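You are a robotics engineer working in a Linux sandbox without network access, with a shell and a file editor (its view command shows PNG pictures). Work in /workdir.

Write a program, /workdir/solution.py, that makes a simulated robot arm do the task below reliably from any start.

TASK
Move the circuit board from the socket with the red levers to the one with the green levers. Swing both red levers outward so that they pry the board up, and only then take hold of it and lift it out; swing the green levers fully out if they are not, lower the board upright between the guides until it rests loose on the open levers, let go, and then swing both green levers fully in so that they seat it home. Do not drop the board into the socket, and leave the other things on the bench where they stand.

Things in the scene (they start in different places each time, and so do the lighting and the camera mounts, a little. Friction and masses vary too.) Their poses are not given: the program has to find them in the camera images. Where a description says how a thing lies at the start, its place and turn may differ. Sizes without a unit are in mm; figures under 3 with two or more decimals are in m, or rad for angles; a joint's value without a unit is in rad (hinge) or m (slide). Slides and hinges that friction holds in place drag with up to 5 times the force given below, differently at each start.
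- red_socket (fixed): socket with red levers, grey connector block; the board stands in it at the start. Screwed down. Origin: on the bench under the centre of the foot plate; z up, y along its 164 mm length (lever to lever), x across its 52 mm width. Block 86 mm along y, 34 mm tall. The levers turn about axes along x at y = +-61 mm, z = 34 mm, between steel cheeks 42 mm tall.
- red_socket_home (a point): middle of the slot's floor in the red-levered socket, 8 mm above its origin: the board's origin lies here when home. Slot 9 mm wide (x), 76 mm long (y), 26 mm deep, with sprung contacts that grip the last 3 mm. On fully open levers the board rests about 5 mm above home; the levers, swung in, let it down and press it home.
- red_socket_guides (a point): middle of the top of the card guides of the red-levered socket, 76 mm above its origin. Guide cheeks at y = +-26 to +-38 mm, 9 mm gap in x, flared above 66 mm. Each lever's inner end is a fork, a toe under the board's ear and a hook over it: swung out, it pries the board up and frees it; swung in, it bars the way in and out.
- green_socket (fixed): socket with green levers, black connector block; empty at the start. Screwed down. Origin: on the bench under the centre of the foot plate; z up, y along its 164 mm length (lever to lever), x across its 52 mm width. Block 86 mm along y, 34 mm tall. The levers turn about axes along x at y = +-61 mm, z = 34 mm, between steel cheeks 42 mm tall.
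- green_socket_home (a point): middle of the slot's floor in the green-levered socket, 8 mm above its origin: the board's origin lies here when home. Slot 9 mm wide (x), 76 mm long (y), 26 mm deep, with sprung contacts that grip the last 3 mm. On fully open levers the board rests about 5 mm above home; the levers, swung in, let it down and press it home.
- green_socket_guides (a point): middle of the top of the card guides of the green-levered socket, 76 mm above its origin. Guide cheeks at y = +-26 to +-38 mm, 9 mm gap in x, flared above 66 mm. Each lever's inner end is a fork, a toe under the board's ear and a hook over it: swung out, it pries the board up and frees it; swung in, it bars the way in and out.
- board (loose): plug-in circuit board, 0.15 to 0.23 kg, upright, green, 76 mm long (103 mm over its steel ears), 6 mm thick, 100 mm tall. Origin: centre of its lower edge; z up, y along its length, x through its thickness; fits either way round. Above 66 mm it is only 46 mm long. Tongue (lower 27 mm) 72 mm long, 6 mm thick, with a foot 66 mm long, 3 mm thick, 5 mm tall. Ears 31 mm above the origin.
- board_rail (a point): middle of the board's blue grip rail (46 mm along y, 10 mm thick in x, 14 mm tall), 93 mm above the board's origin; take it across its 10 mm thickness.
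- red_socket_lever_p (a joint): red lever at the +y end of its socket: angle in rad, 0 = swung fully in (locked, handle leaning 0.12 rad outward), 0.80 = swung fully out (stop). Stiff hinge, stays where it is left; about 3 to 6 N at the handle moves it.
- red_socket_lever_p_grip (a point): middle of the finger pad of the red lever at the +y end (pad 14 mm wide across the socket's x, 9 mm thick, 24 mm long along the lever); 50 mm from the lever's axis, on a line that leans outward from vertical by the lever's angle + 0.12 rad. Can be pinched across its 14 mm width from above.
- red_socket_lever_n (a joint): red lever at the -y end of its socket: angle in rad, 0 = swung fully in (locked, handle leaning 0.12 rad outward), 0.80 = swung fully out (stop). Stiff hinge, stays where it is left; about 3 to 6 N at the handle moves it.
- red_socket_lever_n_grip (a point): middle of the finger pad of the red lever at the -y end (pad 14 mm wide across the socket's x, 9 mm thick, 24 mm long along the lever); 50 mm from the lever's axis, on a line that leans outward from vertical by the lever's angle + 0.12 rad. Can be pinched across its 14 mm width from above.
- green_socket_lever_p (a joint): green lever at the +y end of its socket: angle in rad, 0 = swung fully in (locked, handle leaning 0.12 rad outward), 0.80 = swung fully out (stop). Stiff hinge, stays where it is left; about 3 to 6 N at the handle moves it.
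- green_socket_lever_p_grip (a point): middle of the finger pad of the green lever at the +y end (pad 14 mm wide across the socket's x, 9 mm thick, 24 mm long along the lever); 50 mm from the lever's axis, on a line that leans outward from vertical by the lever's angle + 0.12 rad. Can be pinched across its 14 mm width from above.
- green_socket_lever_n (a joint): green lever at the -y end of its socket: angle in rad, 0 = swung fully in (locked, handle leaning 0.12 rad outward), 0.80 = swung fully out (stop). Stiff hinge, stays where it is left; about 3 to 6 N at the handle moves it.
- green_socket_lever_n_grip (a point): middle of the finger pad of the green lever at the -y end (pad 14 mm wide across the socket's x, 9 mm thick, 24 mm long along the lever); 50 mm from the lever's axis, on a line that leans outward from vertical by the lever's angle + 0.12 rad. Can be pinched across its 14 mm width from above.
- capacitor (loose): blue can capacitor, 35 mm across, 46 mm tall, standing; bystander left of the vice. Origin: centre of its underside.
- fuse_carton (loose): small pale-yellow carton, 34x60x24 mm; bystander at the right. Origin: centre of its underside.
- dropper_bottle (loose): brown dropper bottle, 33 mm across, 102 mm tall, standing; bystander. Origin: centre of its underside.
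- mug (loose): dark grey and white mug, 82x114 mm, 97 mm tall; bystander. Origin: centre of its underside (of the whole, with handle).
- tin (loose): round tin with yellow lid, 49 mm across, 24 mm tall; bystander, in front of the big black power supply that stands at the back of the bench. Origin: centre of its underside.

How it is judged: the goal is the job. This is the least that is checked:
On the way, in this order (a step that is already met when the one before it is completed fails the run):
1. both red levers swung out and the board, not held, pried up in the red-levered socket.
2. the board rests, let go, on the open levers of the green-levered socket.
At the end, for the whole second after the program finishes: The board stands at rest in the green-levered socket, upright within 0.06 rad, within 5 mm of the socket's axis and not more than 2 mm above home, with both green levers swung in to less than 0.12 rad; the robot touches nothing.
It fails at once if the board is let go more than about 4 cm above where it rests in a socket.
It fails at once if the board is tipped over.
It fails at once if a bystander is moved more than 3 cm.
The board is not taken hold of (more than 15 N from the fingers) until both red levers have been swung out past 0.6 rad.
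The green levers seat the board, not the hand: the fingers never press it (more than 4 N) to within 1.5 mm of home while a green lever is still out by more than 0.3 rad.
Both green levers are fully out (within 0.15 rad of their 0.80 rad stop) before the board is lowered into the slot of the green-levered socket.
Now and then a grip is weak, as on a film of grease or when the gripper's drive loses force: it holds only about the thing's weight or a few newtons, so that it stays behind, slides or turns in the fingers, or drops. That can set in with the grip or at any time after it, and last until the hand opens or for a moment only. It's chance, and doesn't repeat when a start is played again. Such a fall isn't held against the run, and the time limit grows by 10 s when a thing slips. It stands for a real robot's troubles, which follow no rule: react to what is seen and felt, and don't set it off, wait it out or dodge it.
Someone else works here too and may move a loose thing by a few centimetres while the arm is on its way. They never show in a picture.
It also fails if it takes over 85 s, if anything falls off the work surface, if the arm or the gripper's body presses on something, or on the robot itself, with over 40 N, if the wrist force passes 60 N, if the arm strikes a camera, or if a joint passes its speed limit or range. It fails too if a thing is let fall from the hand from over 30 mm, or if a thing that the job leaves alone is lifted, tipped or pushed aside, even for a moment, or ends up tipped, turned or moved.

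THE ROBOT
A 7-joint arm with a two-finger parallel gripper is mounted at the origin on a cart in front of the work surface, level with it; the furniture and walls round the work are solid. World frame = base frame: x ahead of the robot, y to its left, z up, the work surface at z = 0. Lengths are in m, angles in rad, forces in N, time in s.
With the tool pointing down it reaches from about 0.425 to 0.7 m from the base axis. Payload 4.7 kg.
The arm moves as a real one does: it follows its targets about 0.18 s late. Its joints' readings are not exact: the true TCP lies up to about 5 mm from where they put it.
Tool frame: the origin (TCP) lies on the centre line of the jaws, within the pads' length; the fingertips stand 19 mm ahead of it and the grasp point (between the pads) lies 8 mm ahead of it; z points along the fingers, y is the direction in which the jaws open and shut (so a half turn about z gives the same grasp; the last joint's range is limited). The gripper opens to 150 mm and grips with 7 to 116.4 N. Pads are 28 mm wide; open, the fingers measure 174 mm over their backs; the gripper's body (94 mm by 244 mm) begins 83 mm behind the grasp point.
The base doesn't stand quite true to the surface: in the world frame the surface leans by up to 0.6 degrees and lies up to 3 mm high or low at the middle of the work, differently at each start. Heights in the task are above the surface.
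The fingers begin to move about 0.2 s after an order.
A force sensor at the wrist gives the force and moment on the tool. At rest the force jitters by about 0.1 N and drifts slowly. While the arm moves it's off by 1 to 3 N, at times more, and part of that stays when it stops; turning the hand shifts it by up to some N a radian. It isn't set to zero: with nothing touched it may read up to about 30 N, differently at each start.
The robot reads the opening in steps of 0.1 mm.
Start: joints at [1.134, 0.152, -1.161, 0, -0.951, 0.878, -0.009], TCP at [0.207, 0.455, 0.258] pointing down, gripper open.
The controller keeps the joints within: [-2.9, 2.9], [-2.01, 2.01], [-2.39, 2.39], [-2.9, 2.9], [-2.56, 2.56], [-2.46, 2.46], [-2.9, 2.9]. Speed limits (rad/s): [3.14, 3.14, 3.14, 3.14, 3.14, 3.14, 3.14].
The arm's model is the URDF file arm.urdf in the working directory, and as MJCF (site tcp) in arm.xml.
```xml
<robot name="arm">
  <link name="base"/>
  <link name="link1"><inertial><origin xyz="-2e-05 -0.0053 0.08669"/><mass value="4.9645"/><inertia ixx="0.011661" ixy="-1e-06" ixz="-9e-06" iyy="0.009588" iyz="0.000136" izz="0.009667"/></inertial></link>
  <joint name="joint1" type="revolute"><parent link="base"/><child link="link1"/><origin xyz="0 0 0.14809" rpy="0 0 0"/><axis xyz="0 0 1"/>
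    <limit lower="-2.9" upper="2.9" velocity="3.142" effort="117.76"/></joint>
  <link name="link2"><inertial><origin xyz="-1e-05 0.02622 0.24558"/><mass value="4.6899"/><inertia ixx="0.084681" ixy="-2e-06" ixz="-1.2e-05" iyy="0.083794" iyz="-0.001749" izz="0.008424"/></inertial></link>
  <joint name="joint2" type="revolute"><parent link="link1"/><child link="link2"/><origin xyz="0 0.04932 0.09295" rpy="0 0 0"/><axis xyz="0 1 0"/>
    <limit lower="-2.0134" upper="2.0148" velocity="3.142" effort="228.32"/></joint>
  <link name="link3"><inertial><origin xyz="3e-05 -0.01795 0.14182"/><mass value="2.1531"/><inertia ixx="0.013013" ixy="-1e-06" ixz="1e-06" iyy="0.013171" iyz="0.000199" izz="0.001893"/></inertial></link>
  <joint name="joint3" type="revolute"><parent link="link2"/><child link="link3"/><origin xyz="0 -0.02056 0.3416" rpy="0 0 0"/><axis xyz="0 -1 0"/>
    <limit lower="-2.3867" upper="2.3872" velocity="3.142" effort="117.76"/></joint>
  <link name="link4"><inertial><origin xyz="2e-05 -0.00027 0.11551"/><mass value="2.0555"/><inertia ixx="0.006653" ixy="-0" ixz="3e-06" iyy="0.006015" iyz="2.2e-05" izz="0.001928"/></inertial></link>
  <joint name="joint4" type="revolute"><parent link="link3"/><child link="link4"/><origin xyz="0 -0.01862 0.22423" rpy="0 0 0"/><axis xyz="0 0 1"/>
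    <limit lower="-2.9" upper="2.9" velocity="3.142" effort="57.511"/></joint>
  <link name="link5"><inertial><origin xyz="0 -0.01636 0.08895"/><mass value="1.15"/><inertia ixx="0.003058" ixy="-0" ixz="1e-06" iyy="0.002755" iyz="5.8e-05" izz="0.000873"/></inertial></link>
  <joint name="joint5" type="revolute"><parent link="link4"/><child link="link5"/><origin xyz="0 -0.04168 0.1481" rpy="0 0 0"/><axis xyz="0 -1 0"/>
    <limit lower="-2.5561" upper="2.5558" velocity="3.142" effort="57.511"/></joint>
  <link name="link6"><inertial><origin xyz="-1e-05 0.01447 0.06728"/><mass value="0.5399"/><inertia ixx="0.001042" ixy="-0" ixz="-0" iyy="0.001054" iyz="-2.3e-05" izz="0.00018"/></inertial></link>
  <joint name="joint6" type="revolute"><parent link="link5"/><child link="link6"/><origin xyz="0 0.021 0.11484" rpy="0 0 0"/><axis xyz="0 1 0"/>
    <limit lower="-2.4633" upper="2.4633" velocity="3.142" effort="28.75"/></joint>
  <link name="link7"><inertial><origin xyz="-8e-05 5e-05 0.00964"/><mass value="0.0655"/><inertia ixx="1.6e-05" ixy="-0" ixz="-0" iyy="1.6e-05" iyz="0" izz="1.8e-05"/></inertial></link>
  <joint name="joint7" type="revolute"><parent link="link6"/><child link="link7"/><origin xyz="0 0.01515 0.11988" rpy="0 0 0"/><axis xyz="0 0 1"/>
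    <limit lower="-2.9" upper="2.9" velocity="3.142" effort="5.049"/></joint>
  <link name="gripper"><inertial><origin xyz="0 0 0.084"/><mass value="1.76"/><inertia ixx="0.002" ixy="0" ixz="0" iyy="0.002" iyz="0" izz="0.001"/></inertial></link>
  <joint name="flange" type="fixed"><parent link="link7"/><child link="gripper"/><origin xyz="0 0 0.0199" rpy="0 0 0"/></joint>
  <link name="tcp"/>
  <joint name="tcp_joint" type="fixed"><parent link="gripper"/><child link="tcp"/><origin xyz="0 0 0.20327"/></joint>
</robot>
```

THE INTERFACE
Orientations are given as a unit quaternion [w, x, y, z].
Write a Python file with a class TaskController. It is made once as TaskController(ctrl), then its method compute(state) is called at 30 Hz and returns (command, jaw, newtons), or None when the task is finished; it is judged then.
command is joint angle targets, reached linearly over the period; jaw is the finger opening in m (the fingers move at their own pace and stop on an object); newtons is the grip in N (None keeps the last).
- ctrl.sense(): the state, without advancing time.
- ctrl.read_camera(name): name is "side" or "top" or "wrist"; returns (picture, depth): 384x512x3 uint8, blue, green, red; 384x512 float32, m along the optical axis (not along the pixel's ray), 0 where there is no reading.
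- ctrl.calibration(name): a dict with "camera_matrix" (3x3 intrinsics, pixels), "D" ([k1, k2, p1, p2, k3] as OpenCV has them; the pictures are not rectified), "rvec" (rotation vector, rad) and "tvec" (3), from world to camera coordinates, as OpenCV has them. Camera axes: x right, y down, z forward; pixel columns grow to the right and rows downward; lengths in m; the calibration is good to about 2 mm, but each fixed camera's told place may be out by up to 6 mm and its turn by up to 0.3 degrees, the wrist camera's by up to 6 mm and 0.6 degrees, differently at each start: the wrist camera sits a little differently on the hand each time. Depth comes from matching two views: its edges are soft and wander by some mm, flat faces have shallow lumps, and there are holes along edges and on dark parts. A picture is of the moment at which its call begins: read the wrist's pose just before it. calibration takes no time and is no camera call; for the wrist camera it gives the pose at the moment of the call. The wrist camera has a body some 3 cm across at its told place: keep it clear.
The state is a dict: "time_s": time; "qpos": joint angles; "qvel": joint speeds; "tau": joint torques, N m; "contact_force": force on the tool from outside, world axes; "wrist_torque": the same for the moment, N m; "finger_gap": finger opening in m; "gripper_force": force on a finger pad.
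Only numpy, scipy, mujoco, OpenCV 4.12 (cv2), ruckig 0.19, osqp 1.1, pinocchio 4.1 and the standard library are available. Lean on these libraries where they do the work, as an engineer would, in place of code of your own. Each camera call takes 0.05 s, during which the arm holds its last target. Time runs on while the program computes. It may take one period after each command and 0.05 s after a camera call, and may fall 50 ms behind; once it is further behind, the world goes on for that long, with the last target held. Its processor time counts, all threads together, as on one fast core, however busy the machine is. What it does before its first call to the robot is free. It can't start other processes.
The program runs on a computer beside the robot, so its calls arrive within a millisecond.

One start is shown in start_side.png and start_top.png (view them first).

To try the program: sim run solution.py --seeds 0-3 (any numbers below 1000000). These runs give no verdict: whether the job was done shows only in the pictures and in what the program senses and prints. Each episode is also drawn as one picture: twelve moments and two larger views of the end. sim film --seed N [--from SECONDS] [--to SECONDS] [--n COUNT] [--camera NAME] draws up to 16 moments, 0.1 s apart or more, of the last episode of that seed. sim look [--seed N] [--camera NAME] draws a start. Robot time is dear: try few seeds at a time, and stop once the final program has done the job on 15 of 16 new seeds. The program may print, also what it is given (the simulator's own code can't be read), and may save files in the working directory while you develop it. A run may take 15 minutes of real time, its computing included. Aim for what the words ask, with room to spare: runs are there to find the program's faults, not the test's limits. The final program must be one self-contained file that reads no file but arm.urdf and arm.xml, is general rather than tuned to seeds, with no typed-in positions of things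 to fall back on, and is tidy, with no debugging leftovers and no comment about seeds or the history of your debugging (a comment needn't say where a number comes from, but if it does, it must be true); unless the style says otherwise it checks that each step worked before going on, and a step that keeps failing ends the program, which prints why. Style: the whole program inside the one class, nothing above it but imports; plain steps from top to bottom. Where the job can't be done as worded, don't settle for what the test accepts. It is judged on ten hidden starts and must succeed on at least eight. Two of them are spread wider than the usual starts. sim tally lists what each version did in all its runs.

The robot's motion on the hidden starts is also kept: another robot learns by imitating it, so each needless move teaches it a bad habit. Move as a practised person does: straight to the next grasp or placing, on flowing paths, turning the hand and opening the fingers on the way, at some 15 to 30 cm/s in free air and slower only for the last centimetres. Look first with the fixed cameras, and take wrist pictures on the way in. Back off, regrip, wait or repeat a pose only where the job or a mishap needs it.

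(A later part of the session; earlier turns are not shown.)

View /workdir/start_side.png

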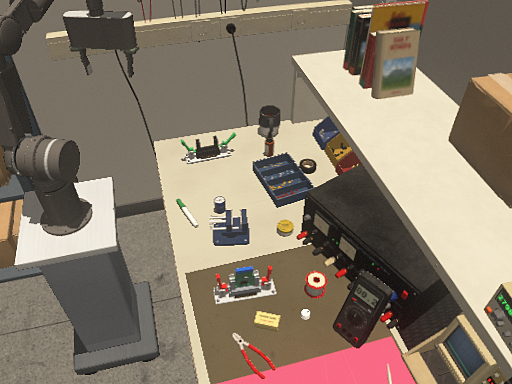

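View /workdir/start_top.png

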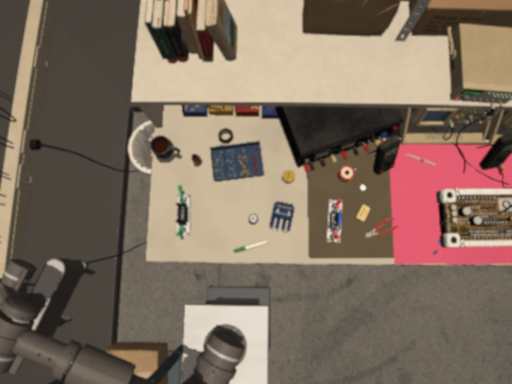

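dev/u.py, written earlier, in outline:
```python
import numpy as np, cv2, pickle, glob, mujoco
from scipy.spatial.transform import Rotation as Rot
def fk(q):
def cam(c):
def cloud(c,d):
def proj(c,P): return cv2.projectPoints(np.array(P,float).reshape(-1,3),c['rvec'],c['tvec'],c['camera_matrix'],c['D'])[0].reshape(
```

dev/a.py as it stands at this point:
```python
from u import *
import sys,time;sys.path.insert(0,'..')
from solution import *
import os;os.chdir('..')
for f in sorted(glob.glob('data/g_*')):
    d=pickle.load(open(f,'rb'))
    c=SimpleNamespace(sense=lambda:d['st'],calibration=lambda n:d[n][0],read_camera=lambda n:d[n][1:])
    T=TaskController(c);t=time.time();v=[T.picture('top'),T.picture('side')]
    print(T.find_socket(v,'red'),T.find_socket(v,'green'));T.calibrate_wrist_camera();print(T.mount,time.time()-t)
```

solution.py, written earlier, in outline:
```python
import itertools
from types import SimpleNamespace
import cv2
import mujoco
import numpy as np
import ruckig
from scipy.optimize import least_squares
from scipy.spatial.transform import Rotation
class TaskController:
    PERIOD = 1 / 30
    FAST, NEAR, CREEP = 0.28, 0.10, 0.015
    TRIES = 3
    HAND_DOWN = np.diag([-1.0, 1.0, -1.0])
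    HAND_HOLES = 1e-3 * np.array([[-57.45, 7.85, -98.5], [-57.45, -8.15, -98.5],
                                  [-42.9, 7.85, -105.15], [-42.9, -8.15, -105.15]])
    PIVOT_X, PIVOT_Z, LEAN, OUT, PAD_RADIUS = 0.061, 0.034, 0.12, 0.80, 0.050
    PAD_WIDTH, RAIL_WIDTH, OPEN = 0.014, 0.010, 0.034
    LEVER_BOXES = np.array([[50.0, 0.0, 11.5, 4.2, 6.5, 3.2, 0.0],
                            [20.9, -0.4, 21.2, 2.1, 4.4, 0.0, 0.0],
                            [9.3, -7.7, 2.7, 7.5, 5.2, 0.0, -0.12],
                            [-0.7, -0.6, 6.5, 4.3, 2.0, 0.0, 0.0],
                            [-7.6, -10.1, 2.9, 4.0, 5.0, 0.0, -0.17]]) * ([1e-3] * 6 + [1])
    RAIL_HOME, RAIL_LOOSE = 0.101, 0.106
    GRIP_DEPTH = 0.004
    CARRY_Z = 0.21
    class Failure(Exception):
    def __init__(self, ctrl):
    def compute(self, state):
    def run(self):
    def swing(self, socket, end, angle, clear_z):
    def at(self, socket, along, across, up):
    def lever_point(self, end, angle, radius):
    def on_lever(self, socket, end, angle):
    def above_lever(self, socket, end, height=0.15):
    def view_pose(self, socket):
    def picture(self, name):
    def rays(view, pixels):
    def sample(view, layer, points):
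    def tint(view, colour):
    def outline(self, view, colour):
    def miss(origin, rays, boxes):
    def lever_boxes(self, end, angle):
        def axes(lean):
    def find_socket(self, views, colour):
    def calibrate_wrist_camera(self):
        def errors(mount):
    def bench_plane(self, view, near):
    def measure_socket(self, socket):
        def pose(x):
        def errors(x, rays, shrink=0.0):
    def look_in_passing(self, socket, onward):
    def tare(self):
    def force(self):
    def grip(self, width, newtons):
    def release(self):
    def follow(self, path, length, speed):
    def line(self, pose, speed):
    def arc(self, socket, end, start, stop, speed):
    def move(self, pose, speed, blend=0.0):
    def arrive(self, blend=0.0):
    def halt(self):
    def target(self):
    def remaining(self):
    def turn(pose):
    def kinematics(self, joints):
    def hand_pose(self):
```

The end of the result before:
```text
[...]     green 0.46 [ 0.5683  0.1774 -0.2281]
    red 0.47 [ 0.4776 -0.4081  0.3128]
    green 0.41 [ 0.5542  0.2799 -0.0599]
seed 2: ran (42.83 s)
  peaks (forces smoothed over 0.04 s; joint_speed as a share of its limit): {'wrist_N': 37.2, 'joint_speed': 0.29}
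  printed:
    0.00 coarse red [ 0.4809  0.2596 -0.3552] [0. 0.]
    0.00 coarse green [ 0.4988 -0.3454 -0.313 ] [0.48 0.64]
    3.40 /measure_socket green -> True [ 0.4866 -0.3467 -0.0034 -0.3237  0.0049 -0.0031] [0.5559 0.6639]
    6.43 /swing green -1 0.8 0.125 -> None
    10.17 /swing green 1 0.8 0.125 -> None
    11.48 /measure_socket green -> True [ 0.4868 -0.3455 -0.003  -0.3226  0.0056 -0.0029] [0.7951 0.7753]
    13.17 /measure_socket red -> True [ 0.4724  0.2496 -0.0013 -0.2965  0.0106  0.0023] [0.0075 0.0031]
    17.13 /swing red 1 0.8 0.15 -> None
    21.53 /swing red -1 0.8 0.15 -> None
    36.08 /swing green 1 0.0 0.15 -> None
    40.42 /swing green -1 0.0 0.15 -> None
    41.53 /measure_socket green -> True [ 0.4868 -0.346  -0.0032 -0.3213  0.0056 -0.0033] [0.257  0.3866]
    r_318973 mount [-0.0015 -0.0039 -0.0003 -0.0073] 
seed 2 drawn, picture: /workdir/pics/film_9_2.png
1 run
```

```bash
cd /workdir/dev; cat > tr.py <<'E'
from u import *
import sys
log,pics,marks,S=pickle.load(open('../data/r_%s.pkl'%sys.argv[1],'rb'));a,b=map(float,sys.argv[2:4])
log=[l for l in log if a<=l['time_s']<=b];t=np.array([l['time_s'] for l in log])
P=np.array([fk(l['qpos'])[0] for l in log]);C=np.array([l['pose'][:3] for l in log])
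Cd=np.array([np.interp(t-.22,t,C[:,k]) for k in range(3)]).T
L=[];E=[];F=[];Tq=[]
for l,p,c in zip(log,P,Cd):
    s=min(S.values(),key=lambda s:np.linalg.norm(s['pose'][:3]-p));R=Rot.from_euler('ZYX',s['pose'][3:]).as_matrix()
    L.append(np.clip((p-s['pose'][:3])@R*1e3,-130,220));E.append(np.clip((p-c)@R*1e3,-6,6));F.append(np.clip((l['contact_force']-l['zero'][:3])@R,-60,60));Tq.append((l['wrist_torque']-l['zero'][3:])@R)
plot(t,[('pos along/across/up',L),('err',E),('F',F),('T',Tq),('gap, gripN',[[min(l['finger_gap'],.04)*1e3,l['gripper_force']] for l in log]),('cpu',[l['cpu'] for l in log])],'../pics/b.png')
if len(sys.argv)>4:
    for i in range(0,len(t),int(sys.argv[4])):print('%.2f'%t[i],L[i].round(1),E[i].round(1),F[i].round(1),Tq[i].round(2),round(log[i]['finger_gap']*1e3,1),round(log[i]['gripper_force'],1))
E
python3 tr.py 318973 3 22; cp ../pics/b.png ../pics/a.png; python3 tr.py 318973 21 42
```

View /workdir/pics/a.png

View /workdir/pics/b.png

View /workdir/pics/film_9_2.png

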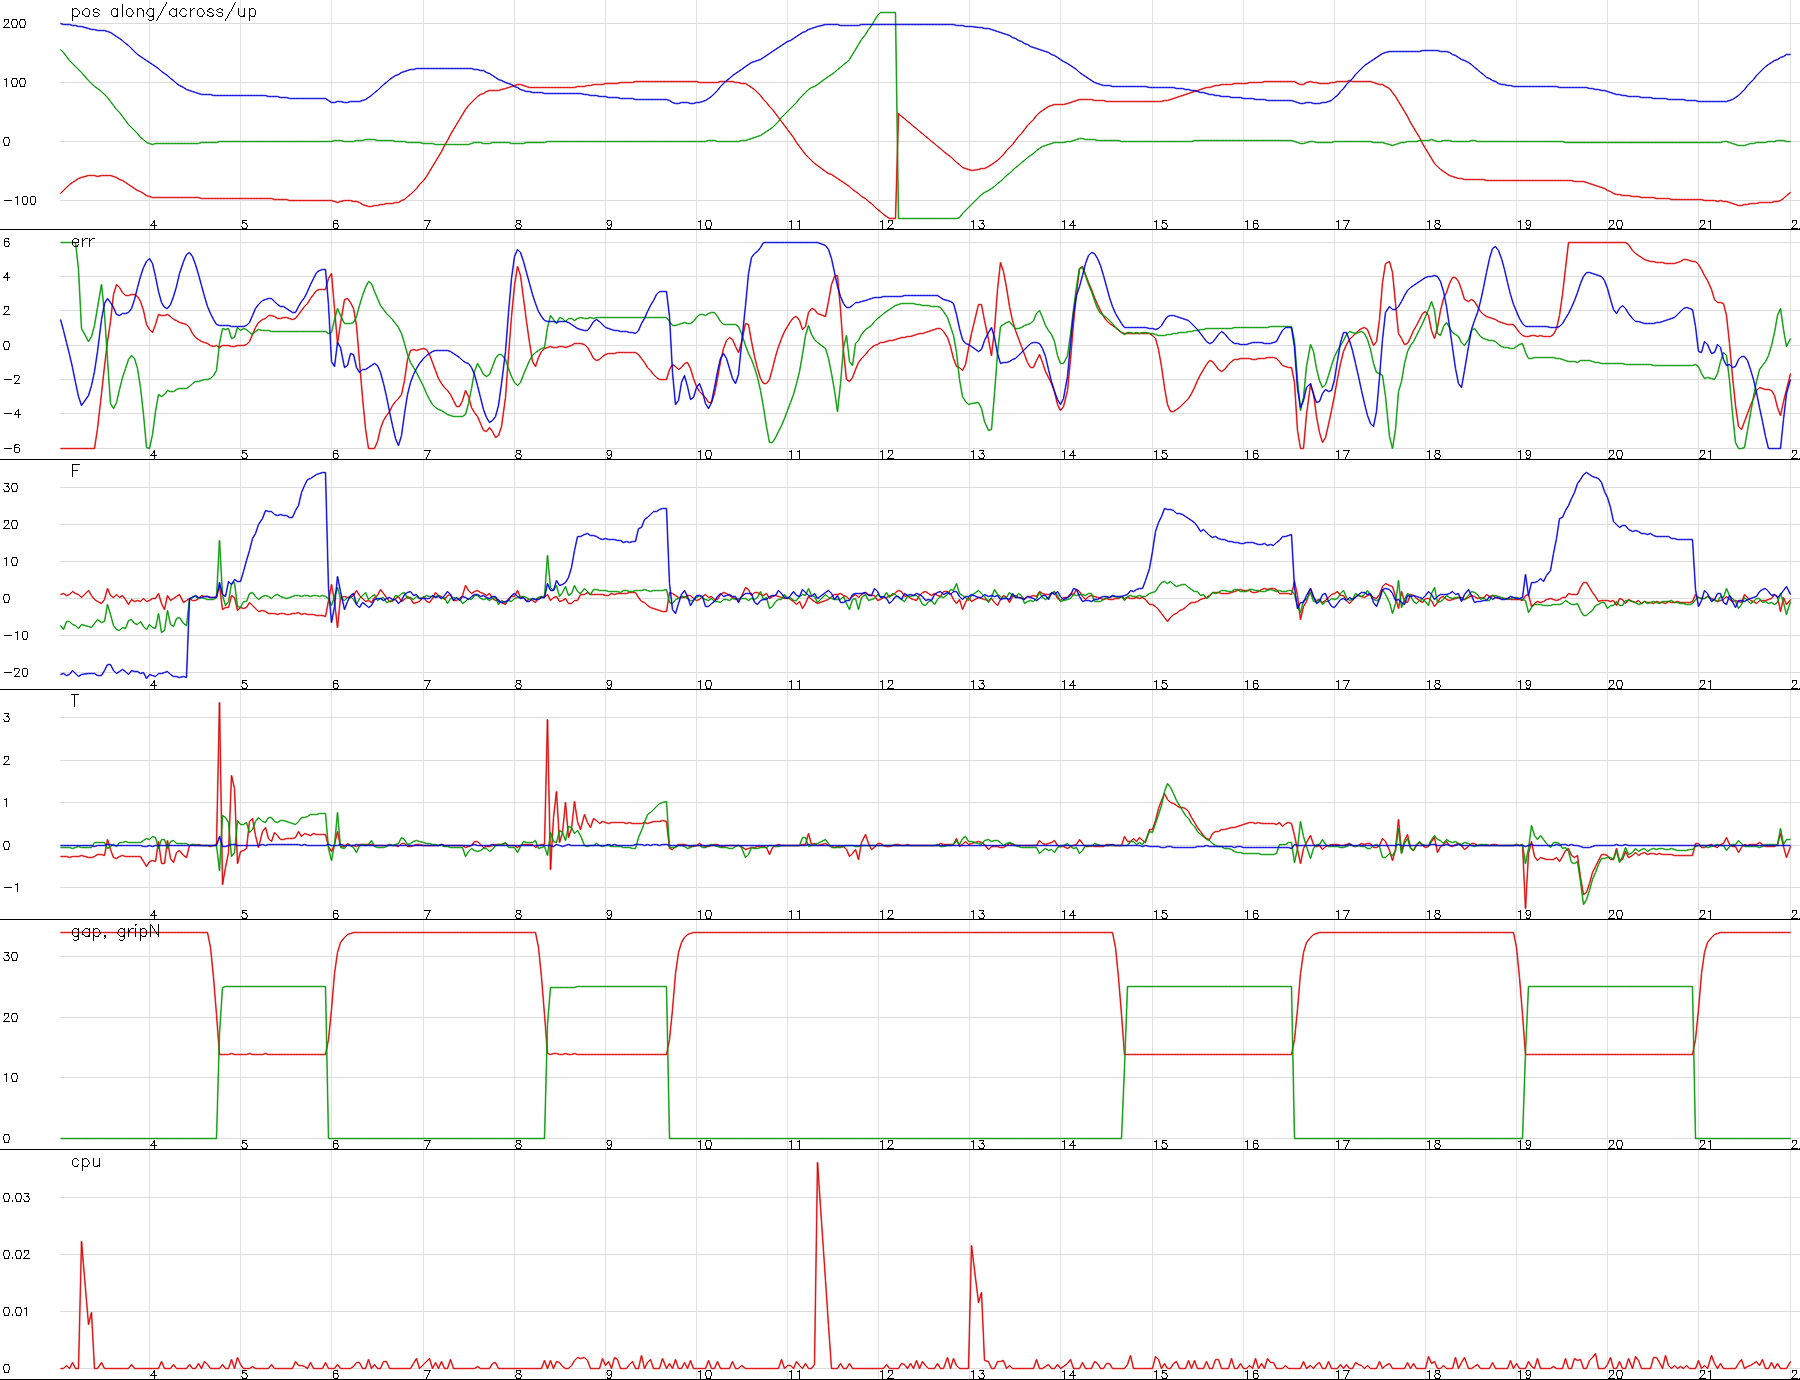

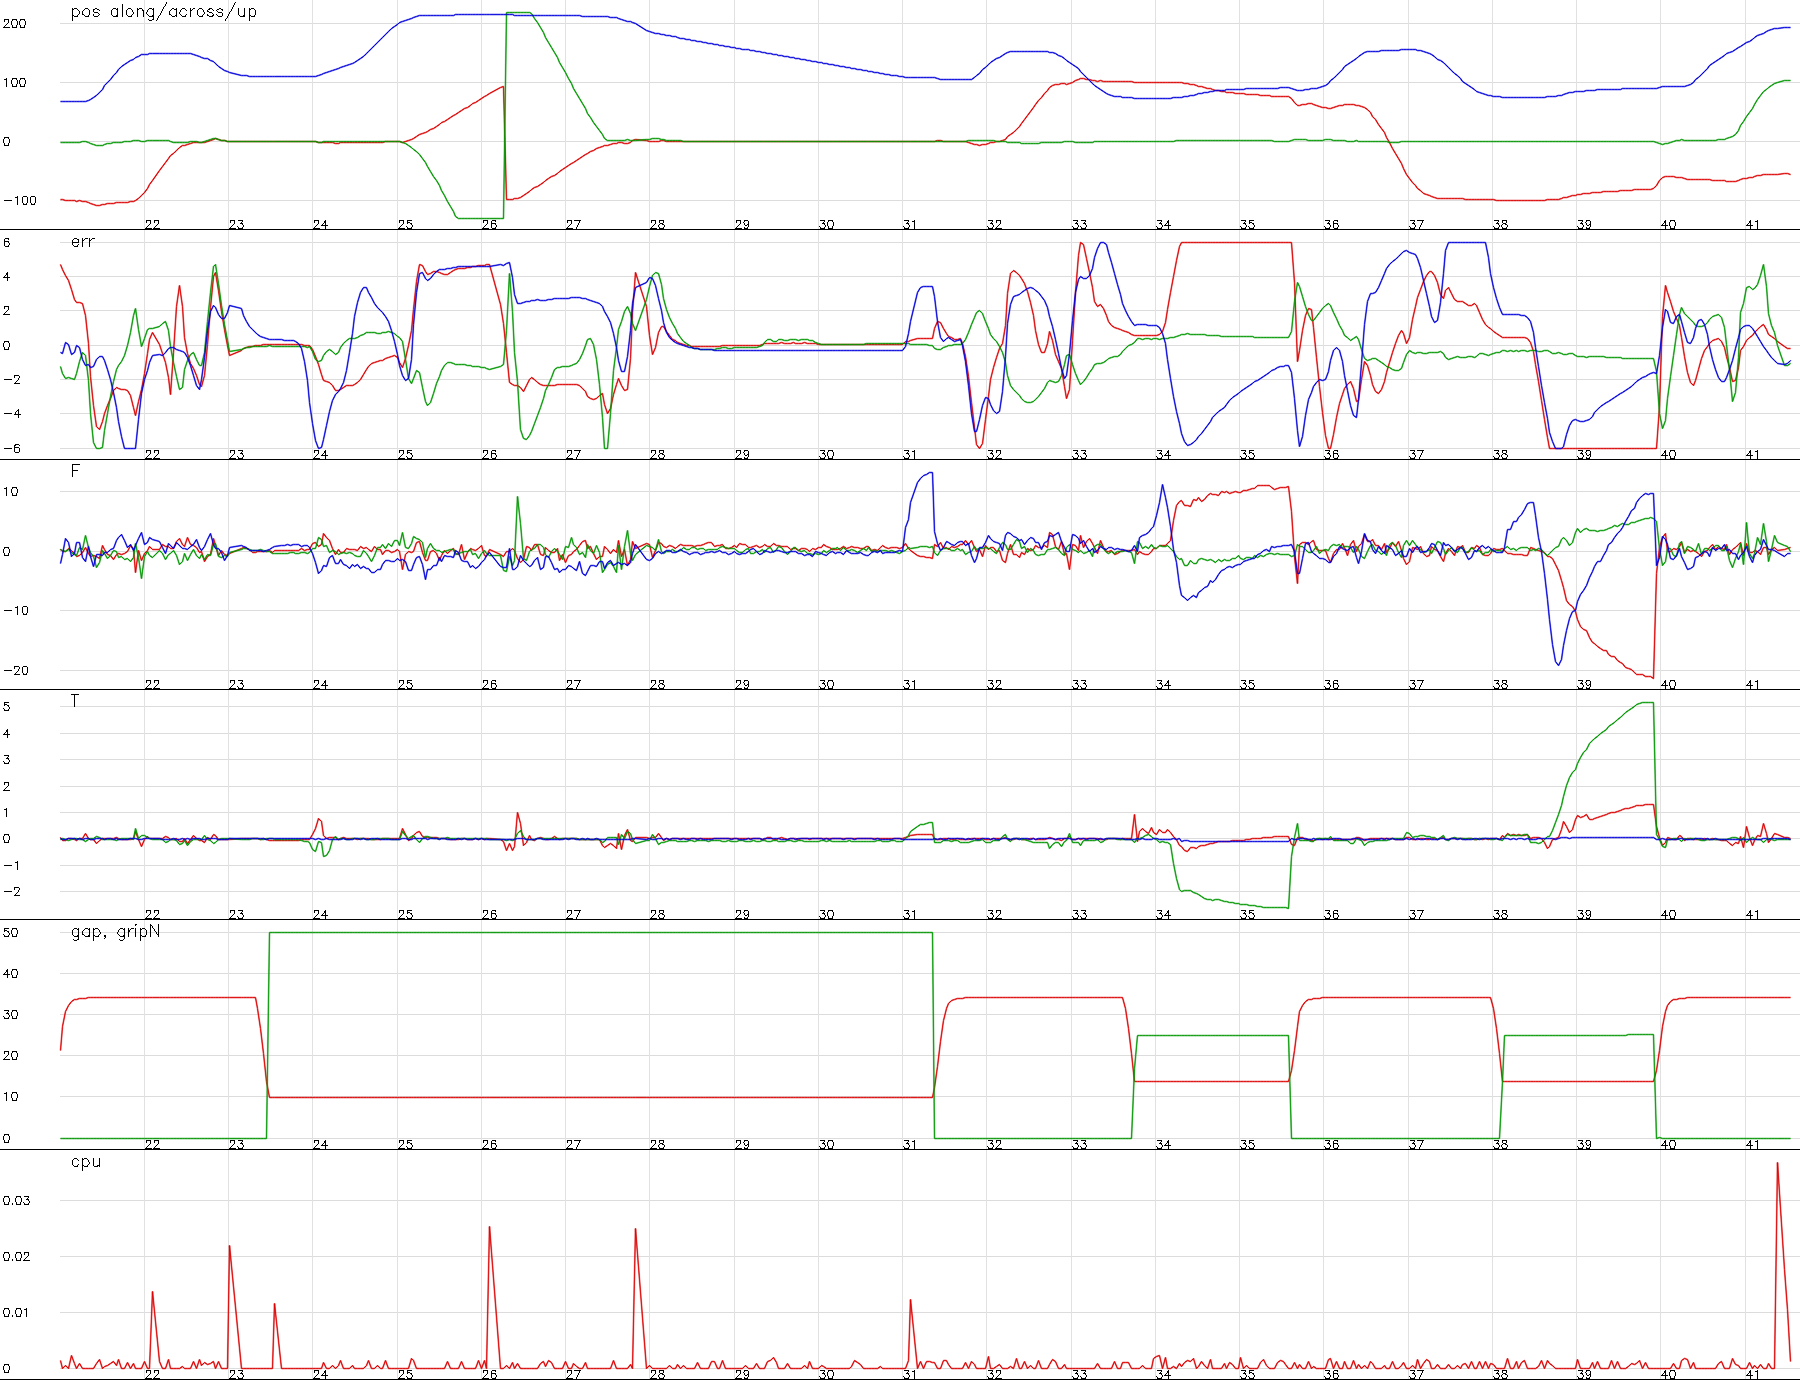

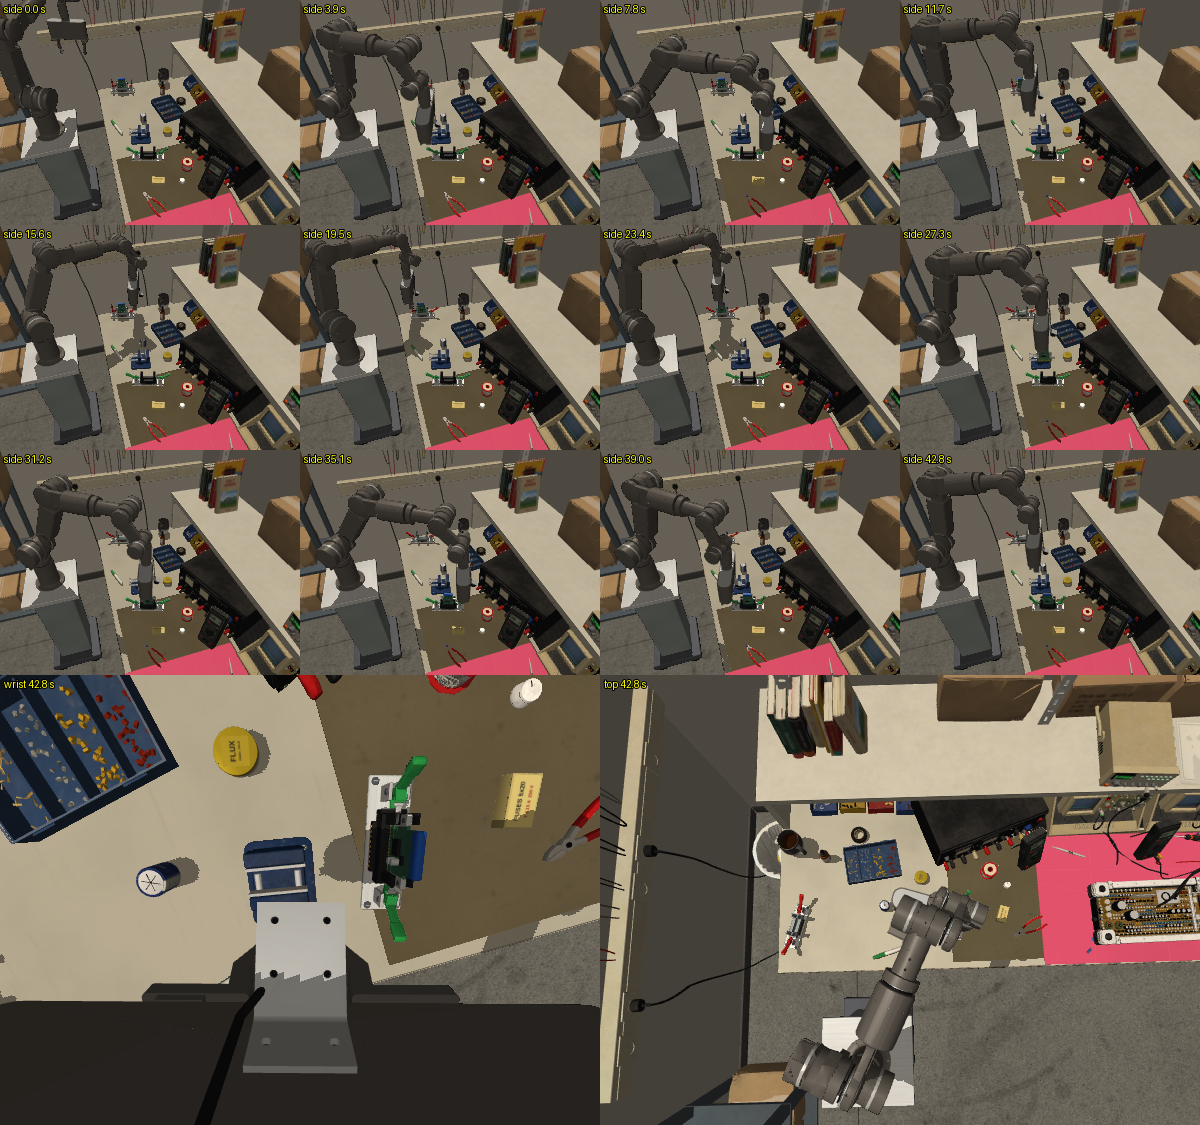

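```bash
cd /workdir/dev; cat > a.py <<'E'
from u import *
log,pics,marks,S=pickle.load(open('../data/r_318973.pkl','rb'))
import sys,os;sys.path.insert(0,'..');from solution import *;os.chdir('..')
T=TaskController(SimpleNamespace(sense=lambda:log[0]))
for l in log: l['cmd']=T.joints=T.solve_joints(l['pose'])
for a,b,c in((19,21.3,'red'),(33.7,35.9,'green'),(38,40.3,'green')):
  s=S[c];R=T.turn(s['pose']);print()
  for i,l in enumerate(log):
    if a<l['time_s']<b and i%3==0:
        p=(fk(l['qpos'])[0]-s['pose'][:3])@R*1e3;k=(log[i-7]['pose'][:3]-s['pose'][:3])@R*1e3
        print('%.1f'%l['time_s'],p.round(1),k.round(1),'ang %.2f r %.1f'%(np.arctan2(abs(p[0])-61,p[2]-42)-.12,np.hypot(abs(p[0])-61,p[2]-42)),((l['contact_force']-l['zero'][:3])@R).round(1),((l['qpos']-log[i-7]['cmd'])*1e3).round())
w=[p for p in pics if p['st']['time_s']>21.5]
W=[cv2.resize(p['image'][0:200,215:305],None,fx=3,fy=3,interpolation=cv2.INTER_CUBIC) for p in w if p['name']=='wrist'][:6]
Dp=[cv2.resize(cv2.applyColorMap(np.clip((p['depth'][0:200,215:305]-.17)/.2*255,0,255).astype(np.uint8),cv2.COLORMAP_JET),None,fx=3,fy=3,interpolation=0) for p in w if p['name']=='wrist'][:6]
o=[]
for p in w:
  if p['name']=='side':
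    n=(fk(p['st']['qpos'])[0]-p['origin'])@p['turn'];u,v=(n[:2]/n[2]*438+[250,196]).astype(int);o.append(cv2.resize(p['image'][v-30:v+60,u-54:u+54],None,fx=5,fy=5,interpolation=cv2.INTER_CUBIC))
cv2.imwrite('pics/a.png',np.vstack([np.hstack(W),np.hstack(Dp),np.hstack(o)]))
E
python3 a.py
```

View /workdir/pics/a.png

```text

19.1 [-66.7  -0.5  92.7] [-67.1   0.   91.6] ang -0.01 r 51.0 [ 0.8 -0.6  6.4] [-0. -1.  1. -2.  0.  2.  0.]
19.2 [-66.6  -0.7  92.7] [-67.1   0.   91.6] ang -0.01 r 51.0 [-1.4 -1.8  4.2] [-2. -1.  1. -0. -0.  2. -3.]
19.3 [-66.6  -0.7  92.7] [-67.1   0.   91.6] ang -0.01 r 51.0 [-0.8 -1.9  4.5] [-2. -1.  1. -0. -0.  2. -3.]
19.4 [-66.6  -0.7  92.6] [-67.2   0.   91.6] ang -0.01 r 50.9 [-0.5 -1.7 12.2] [-2. -2.  1. -0. -2. -0. -2.]
19.5 [-66.7  -0.8  92.5] [-69.    0.   91.4] ang -0.01 r 50.8 [ 0.2 -1.3 21.9] [-4. -1.  2. -0. -3. -3. -5.]
19.6 [-67.   -0.9  92.4] [-73.7   0.   90.4] ang -0.00 r 50.8 [ 1.  -1.6 27.1] [-9. -0.  5. -3. -1. -5. -9.]
19.7 [-67.7  -0.9  92.2] [-78.4   0.   88.9] ang 0.01 r 50.7 [ 2.8 -3.2 32. ] [-10.  -1.   7.  -9.   1.  -7. -10.]
19.8 [-71.4  -0.9  90.8] [-83.    0.   86.9] ang 0.09 r 49.9 [ 2.9 -4.  33.4] [-11.  -1.   8.  -9.   1.  -6.  -1.]
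19.9 [-76.7  -1.   88.2] [-87.4  -0.   84.5] ang 0.21 r 48.8 [-1.  -1.6 32.4] [-11.  -1.   8.  -9.   1.  -4.  -1.]
20.0 [-82.8  -1.1  84.5] [-91.5   0.   81.6] ang 0.36 r 47.8 [-0.6 -2.8 27.2] [-10.   0.   7.  -6.  -0.  -3.  -2.]
20.1 [-89.4  -1.1  79.8] [-95.3   0.   78.4] ang 0.52 r 47.2 [-1.8 -1.  19.8] [-11.   2.   6.  -0.   0.  -0.  -3.]
20.2 [-91.8  -1.1  77.7] [-97.9   0.   75.7] ang 0.59 r 47.1 [-1.5 -0.5 19.5] [-11.   2.   7.  -1.   2.   3.  -6.]
20.3 [-93.5  -1.1  76.1] [-98.7   0.   74.9] ang 0.64 r 47.1 [-1.2 -1.3 18.3] [-10.   2.   5.  -1.   1.   1.  -5.]
20.4 [-94.8  -1.2  74.8] [-99.7   0.   73.7] ang 0.68 r 47.1 [-0.9 -1.  17.5] [-9.  2.  5. -1.  0.  1. -4.]
20.5 [-95.9  -1.2  73.6] [-100.6    0.    72.5] ang 0.71 r 47.1 [-1.3 -1.  17. ] [-9.  2.  5. -1.  0.  0. -4.]
20.6 [-96.8  -1.2  72.6] [-101.5    0.    71.3] ang 0.74 r 47.1 [-1.1 -0.9 16.8] [-9.  1.  4. -1. -0.  0. -4.]
20.7 [-97.7  -1.2  71.5] [-102.3    0.    70.1] ang 0.77 r 47.1 [-1.  -0.8 16.1] [-9.  1.  4. -1. -0.  0. -4.]
20.8 [-98.4  -1.2  70.6] [-103.2   -0.    68.9] ang 0.80 r 47.1 [-1.2 -1.3 15.8] [-9.  0.  5. -1.  0.  2. -5.]
20.9 [-98.7  -1.2  70.3] [-103.6    0.    68.2] ang 0.81 r 47.1 [-1.2 -1.8 15.8] [-9. -0.  5. -1.  1.  3. -5.]
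21.0 [-98.9  -1.3  67.8] [-103.6    0.    68.2] ang 0.85 r 45.8 [ 0.3  0.3 -2.1] [-9.  2.  1. -1.  1. -4. -5.]
21.1 [-99.9  -1.9  68.2] [-103.6    0.    68.2] ang 0.86 r 46.9 [0.4 0.3 1.3] [-8.  1.  1. -1.  1. -0. -3.]
21.2 [-101.1   -1.7   68.2] [-103.6    0.    68.2] ang 0.87 r 47.9 [-1.  -0.8  1.4] [-6.  1.  1. -1.  1.  1. -2.]

33.8 [101.    0.5  73.8] [100.5   0.4  72.7] ang 0.78 r 51.1 [ 0.2 -2.   0.9] [ 0. -1.  2.  1.  1.  2.  0.]
33.9 [101.    0.7  73.8] [100.5   0.4  72.7] ang 0.78 r 51.1 [-0.5  0.4  2.6] [ 0. -1.  1.  0.  1.  1.  7.]
34.0 [101.    0.7  73.8] [100.5   0.4  72.7] ang 0.78 r 51.1 [-0.1  1.   3.7] [ 0. -1.  1.  0.  1.  1.  5.]
34.0 [101.    0.7  73.8] [100.4   0.4  72.7] ang 0.78 r 51.1 [1.  1.  8.1] [ 0. -1.  1.  0. -0. -0.  5.]
34.1 [100.9   0.7  73.7] [99.3  0.4 74.2] ang 0.78 r 51.0 [1.2 0.9 7.3] [ 1. -0. -1.  0. -2. -8.  5.]
34.2 [100.5   0.8  74.2] [96.1  0.4 77.7] ang 0.77 r 51.0 [ 7.6 -0.9 -2. ] [  2.   4.  -2.   0.   0. -16.   6.]
34.4 [99.2  1.  75.8] [92.3  0.4 81. ] ang 0.73 r 51.0 [ 7.7 -2.3 -7.8] [  3.   6.  -4.   0.   6. -19.   9.]
34.5 [96.4  1.  78.6] [88.3  0.4 83.9] ang 0.65 r 50.9 [ 8.6 -2.1 -7.4] [  4.   7.  -4.   0.   9. -19.   9.]
34.5 [92.9  1.  81.7] [84.   0.4 86.5] ang 0.56 r 50.9 [ 8.3 -1.2 -6.7] [  4.   6.  -3.   0.   9. -20.   9.]
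34.6 [89.3  0.9 84.4] [79.5  0.4 88.6] ang 0.47 r 50.9 [ 9.6 -1.5 -5. ] [  4.   6.  -3.   1.  10. -21.   9.]
34.8 [85.9  0.9 86.5] [74.7  0.4 90.2] ang 0.39 r 51.0 [ 9.3 -1.5 -4. ] [  5.   8.   1.   1.  12. -19.  10.]
34.9 [83.8  0.9 87.7] [71.2  0.4 91.1] ang 0.34 r 51.0 [ 9.9 -1.6 -2.8] [  5.  10.   4.   1.  15. -16.  10.]
35.0 [82.3  0.9 88.4] [70.1  0.4 91.3] ang 0.31 r 51.1 [10.  -1.3 -2.3] [  5.   8.   2.   1.  14. -18.  10.]
35.0 [81.   0.9 89. ] [68.6  0.4 91.6] ang 0.28 r 51.1 [10.1 -1.4 -1.8] [  5.   7.   2.   1.  13. -19.  10.]
35.1 [79.8  0.9 89.5] [67.1  0.4 91.8] ang 0.26 r 51.1 [10.4 -1.2 -1.3] [  5.   7.   2.   1.  13. -19.  10.]
35.2 [78.6  0.8 90. ] [65.7  0.4 91.9] ang 0.23 r 51.1 [10.9 -0.8 -0.3] [  5.   6.   2.   1.  14. -19.  10.]
35.4 [77.4  0.8 90.5] [64.2  0.4 92.1] ang 0.21 r 51.2 [10.9 -0.5 -0. ] [  5.   6.   3.   1.  14. -19.  10.]
35.5 [76.5  0.8 90.8] [62.7  0.4 92.1] ang 0.19 r 51.2 [10.5 -0.4  0.7] [  6.   7.   4.   1.  15. -18.  10.]
35.5 [76.   0.8 91. ] [61.8  0.4 92.2] ang 0.18 r 51.2 [10.6 -0.6  0.8] [  6.   8.   5.   1.  16. -17.  10.]
35.6 [65.5  2.9 89. ] [61.8  0.4 92.2] ang -0.03 r 47.2 [-0.9 -0.7 -0. ] [ 5.  7.  2.  0.  2. -5.  8.]
35.8 [62.7  3.2 86.9] [61.8  0.4 92.2] ang -0.08 r 44.9 [ 1.4  0.7 -1.3] [ 4.  7. -1.  0. -1. -6.  6.]
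35.9 [63.9  1.8 89.4] [61.8  0.4 92.2] ang -0.06 r 47.5 [ 1.6 -0.2 -0. ] [ 3.  4. -0.  0. -1. -8.  4.]

38.0 [-99.5   0.2  76.2] [-100.2    0.6   73.4] ang 0.73 r 51.5 [ 0.2  0.1 -0.2] [-0. -3.  2. -0.  1.  5.  0.]
38.1 [-99.7   0.3  75.2] [-100.2    0.6   73.4] ang 0.74 r 51.0 [0.1 0.4 0.6] [-0. -2.  2. -0.  1.  3. -3.]
38.2 [-99.7   0.2  75.2] [-100.2    0.6   73.4] ang 0.74 r 51.0 [-0.6  0.4  4.9] [-0. -2.  2. -0.  0.  3. -3.]
38.4 [-99.7   0.3  75.2] [-100.2    0.6   73.4] ang 0.74 r 51.0 [-0.5  0.5  6.1] [-0. -2.  2. -0.  0.  3. -3.]
38.5 [-99.7   0.3  75.2] [-100.     0.6   73.6] ang 0.74 r 51.0 [0.5 0.1 8.2] [-0. -1.  2. -0.  0.  3. -3.]
38.5 [-99.7   0.2  75.2] [-98.    0.6  76. ] ang 0.74 r 51.0 [0.1 0.4 2.3] [-2. -0. -2. -0.  0.  1. -3.]
38.6 [-99.4   0.3  75.7] [-94.5   0.6  79.5] ang 0.73 r 51.0 [-1.  -0.8 -8.1] [-3.  2. -7. -1. -1.  0. -3.]
38.8 [-98.5   0.1  76.8] [-90.6   0.6  82.6] ang 0.70 r 51.1 [ -2.2   0.6 -18.5] [-6.  4. -9. -0. -2.  4. -7.]
38.9 [-95.9   0.   79.8] [-86.4   0.6  85.4] ang 0.63 r 51.4 [ -6.1   2.3 -15.7] [-7.  5. -7. -0. -4.  8. -7.]
39.0 [-92.    0.1  83.5] [-81.9   0.6  87.7] ang 0.52 r 51.8 [ -9.3   1.4 -10.1] [-7.  4. -5. -1. -6. 11. -6.]
39.0 [-89.8  -0.1  85.3] [-77.3   0.6  89.5] ang 0.47 r 52.0 [-12.6   3.   -7.3] [-9.  3. -6. -1. -9. 13. -7.]
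39.1 [-88.   -0.1  86.6] [-72.8   0.6  90.8] ang 0.42 r 52.1 [-14.4   3.4  -4.5] [-10.  -0.  -9.  -1. -13.  11.  -7.]
39.2 [-86.5  -0.1  87.5] [-70.9   0.6  91.2] ang 0.39 r 52.2 [-16.    3.3  -1.8] [-10.  -0.  -8.  -1. -14.  13.  -7.]
39.4 [-85.5  -0.1  88.2] [-69.4   0.6  91.5] ang 0.37 r 52.2 [-16.6   3.6   0.1] [-10.   0.  -7.  -2. -14.  16.  -7.]
39.5 [-84.5  -0.2  88.7] [-68.    0.6  91.7] ang 0.35 r 52.3 [-17.6   4.2   2.2] [-10.  -0.  -6.  -2. -14.  17.  -7.]
39.5 [-83.6  -0.2  89.2] [-66.5   0.6  91.9] ang 0.33 r 52.3 [-18.8   4.6   3.9] [-10.  -0.  -6.  -2. -15.  19.  -7.]
39.6 [-82.6  -0.2  89.7] [-65.    0.6  92. ] ang 0.31 r 52.3 [-19.9   4.7   6.8] [-10.  -1.  -5.  -3. -16.  20.  -7.]
39.8 [-81.6  -0.2  90.1] [-63.5   0.6  92.1] ang 0.29 r 52.3 [-20.6   5.1   8.7] [-10.  -1.  -5.  -3. -17.  20.  -7.]
39.9 [-80.9  -0.3  90.4] [-62.2   0.6  92.2] ang 0.27 r 52.4 [-21.    5.4   9.4] [-11.  -3.  -6.  -3. -18.  19.  -7.]
40.0 [-74.5  -1.   90.5] [-62.2   0.6  92.2] ang 0.15 r 50.4 [-3.8  4.9 -2.4] [-11.  -2.  -5.   0. -11.  12.  -7.]
40.0 [-58.7  -3.8  94.2] [-62.2   0.6  92.2] ang -0.16 r 52.3 [ 2.9 -1.8  1.9] [-5. -2.  2. -1.  2. -7. -5.]
40.1 [-60.2  -0.1  93.4] [-62.2   0.6  92.2] ang -0.14 r 51.4 [ 0.4 -0.7 -1.5] [ 0. -1.  2. -0.  1. -2. -3.]
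40.2 [-61.7   2.7  94. ] [-62.2   0.6  92.4] ang -0.11 r 52.0 [ 1.4  1.5 -0.9] [ 4. -1.  2. -0.  1.  6. -2.]
```

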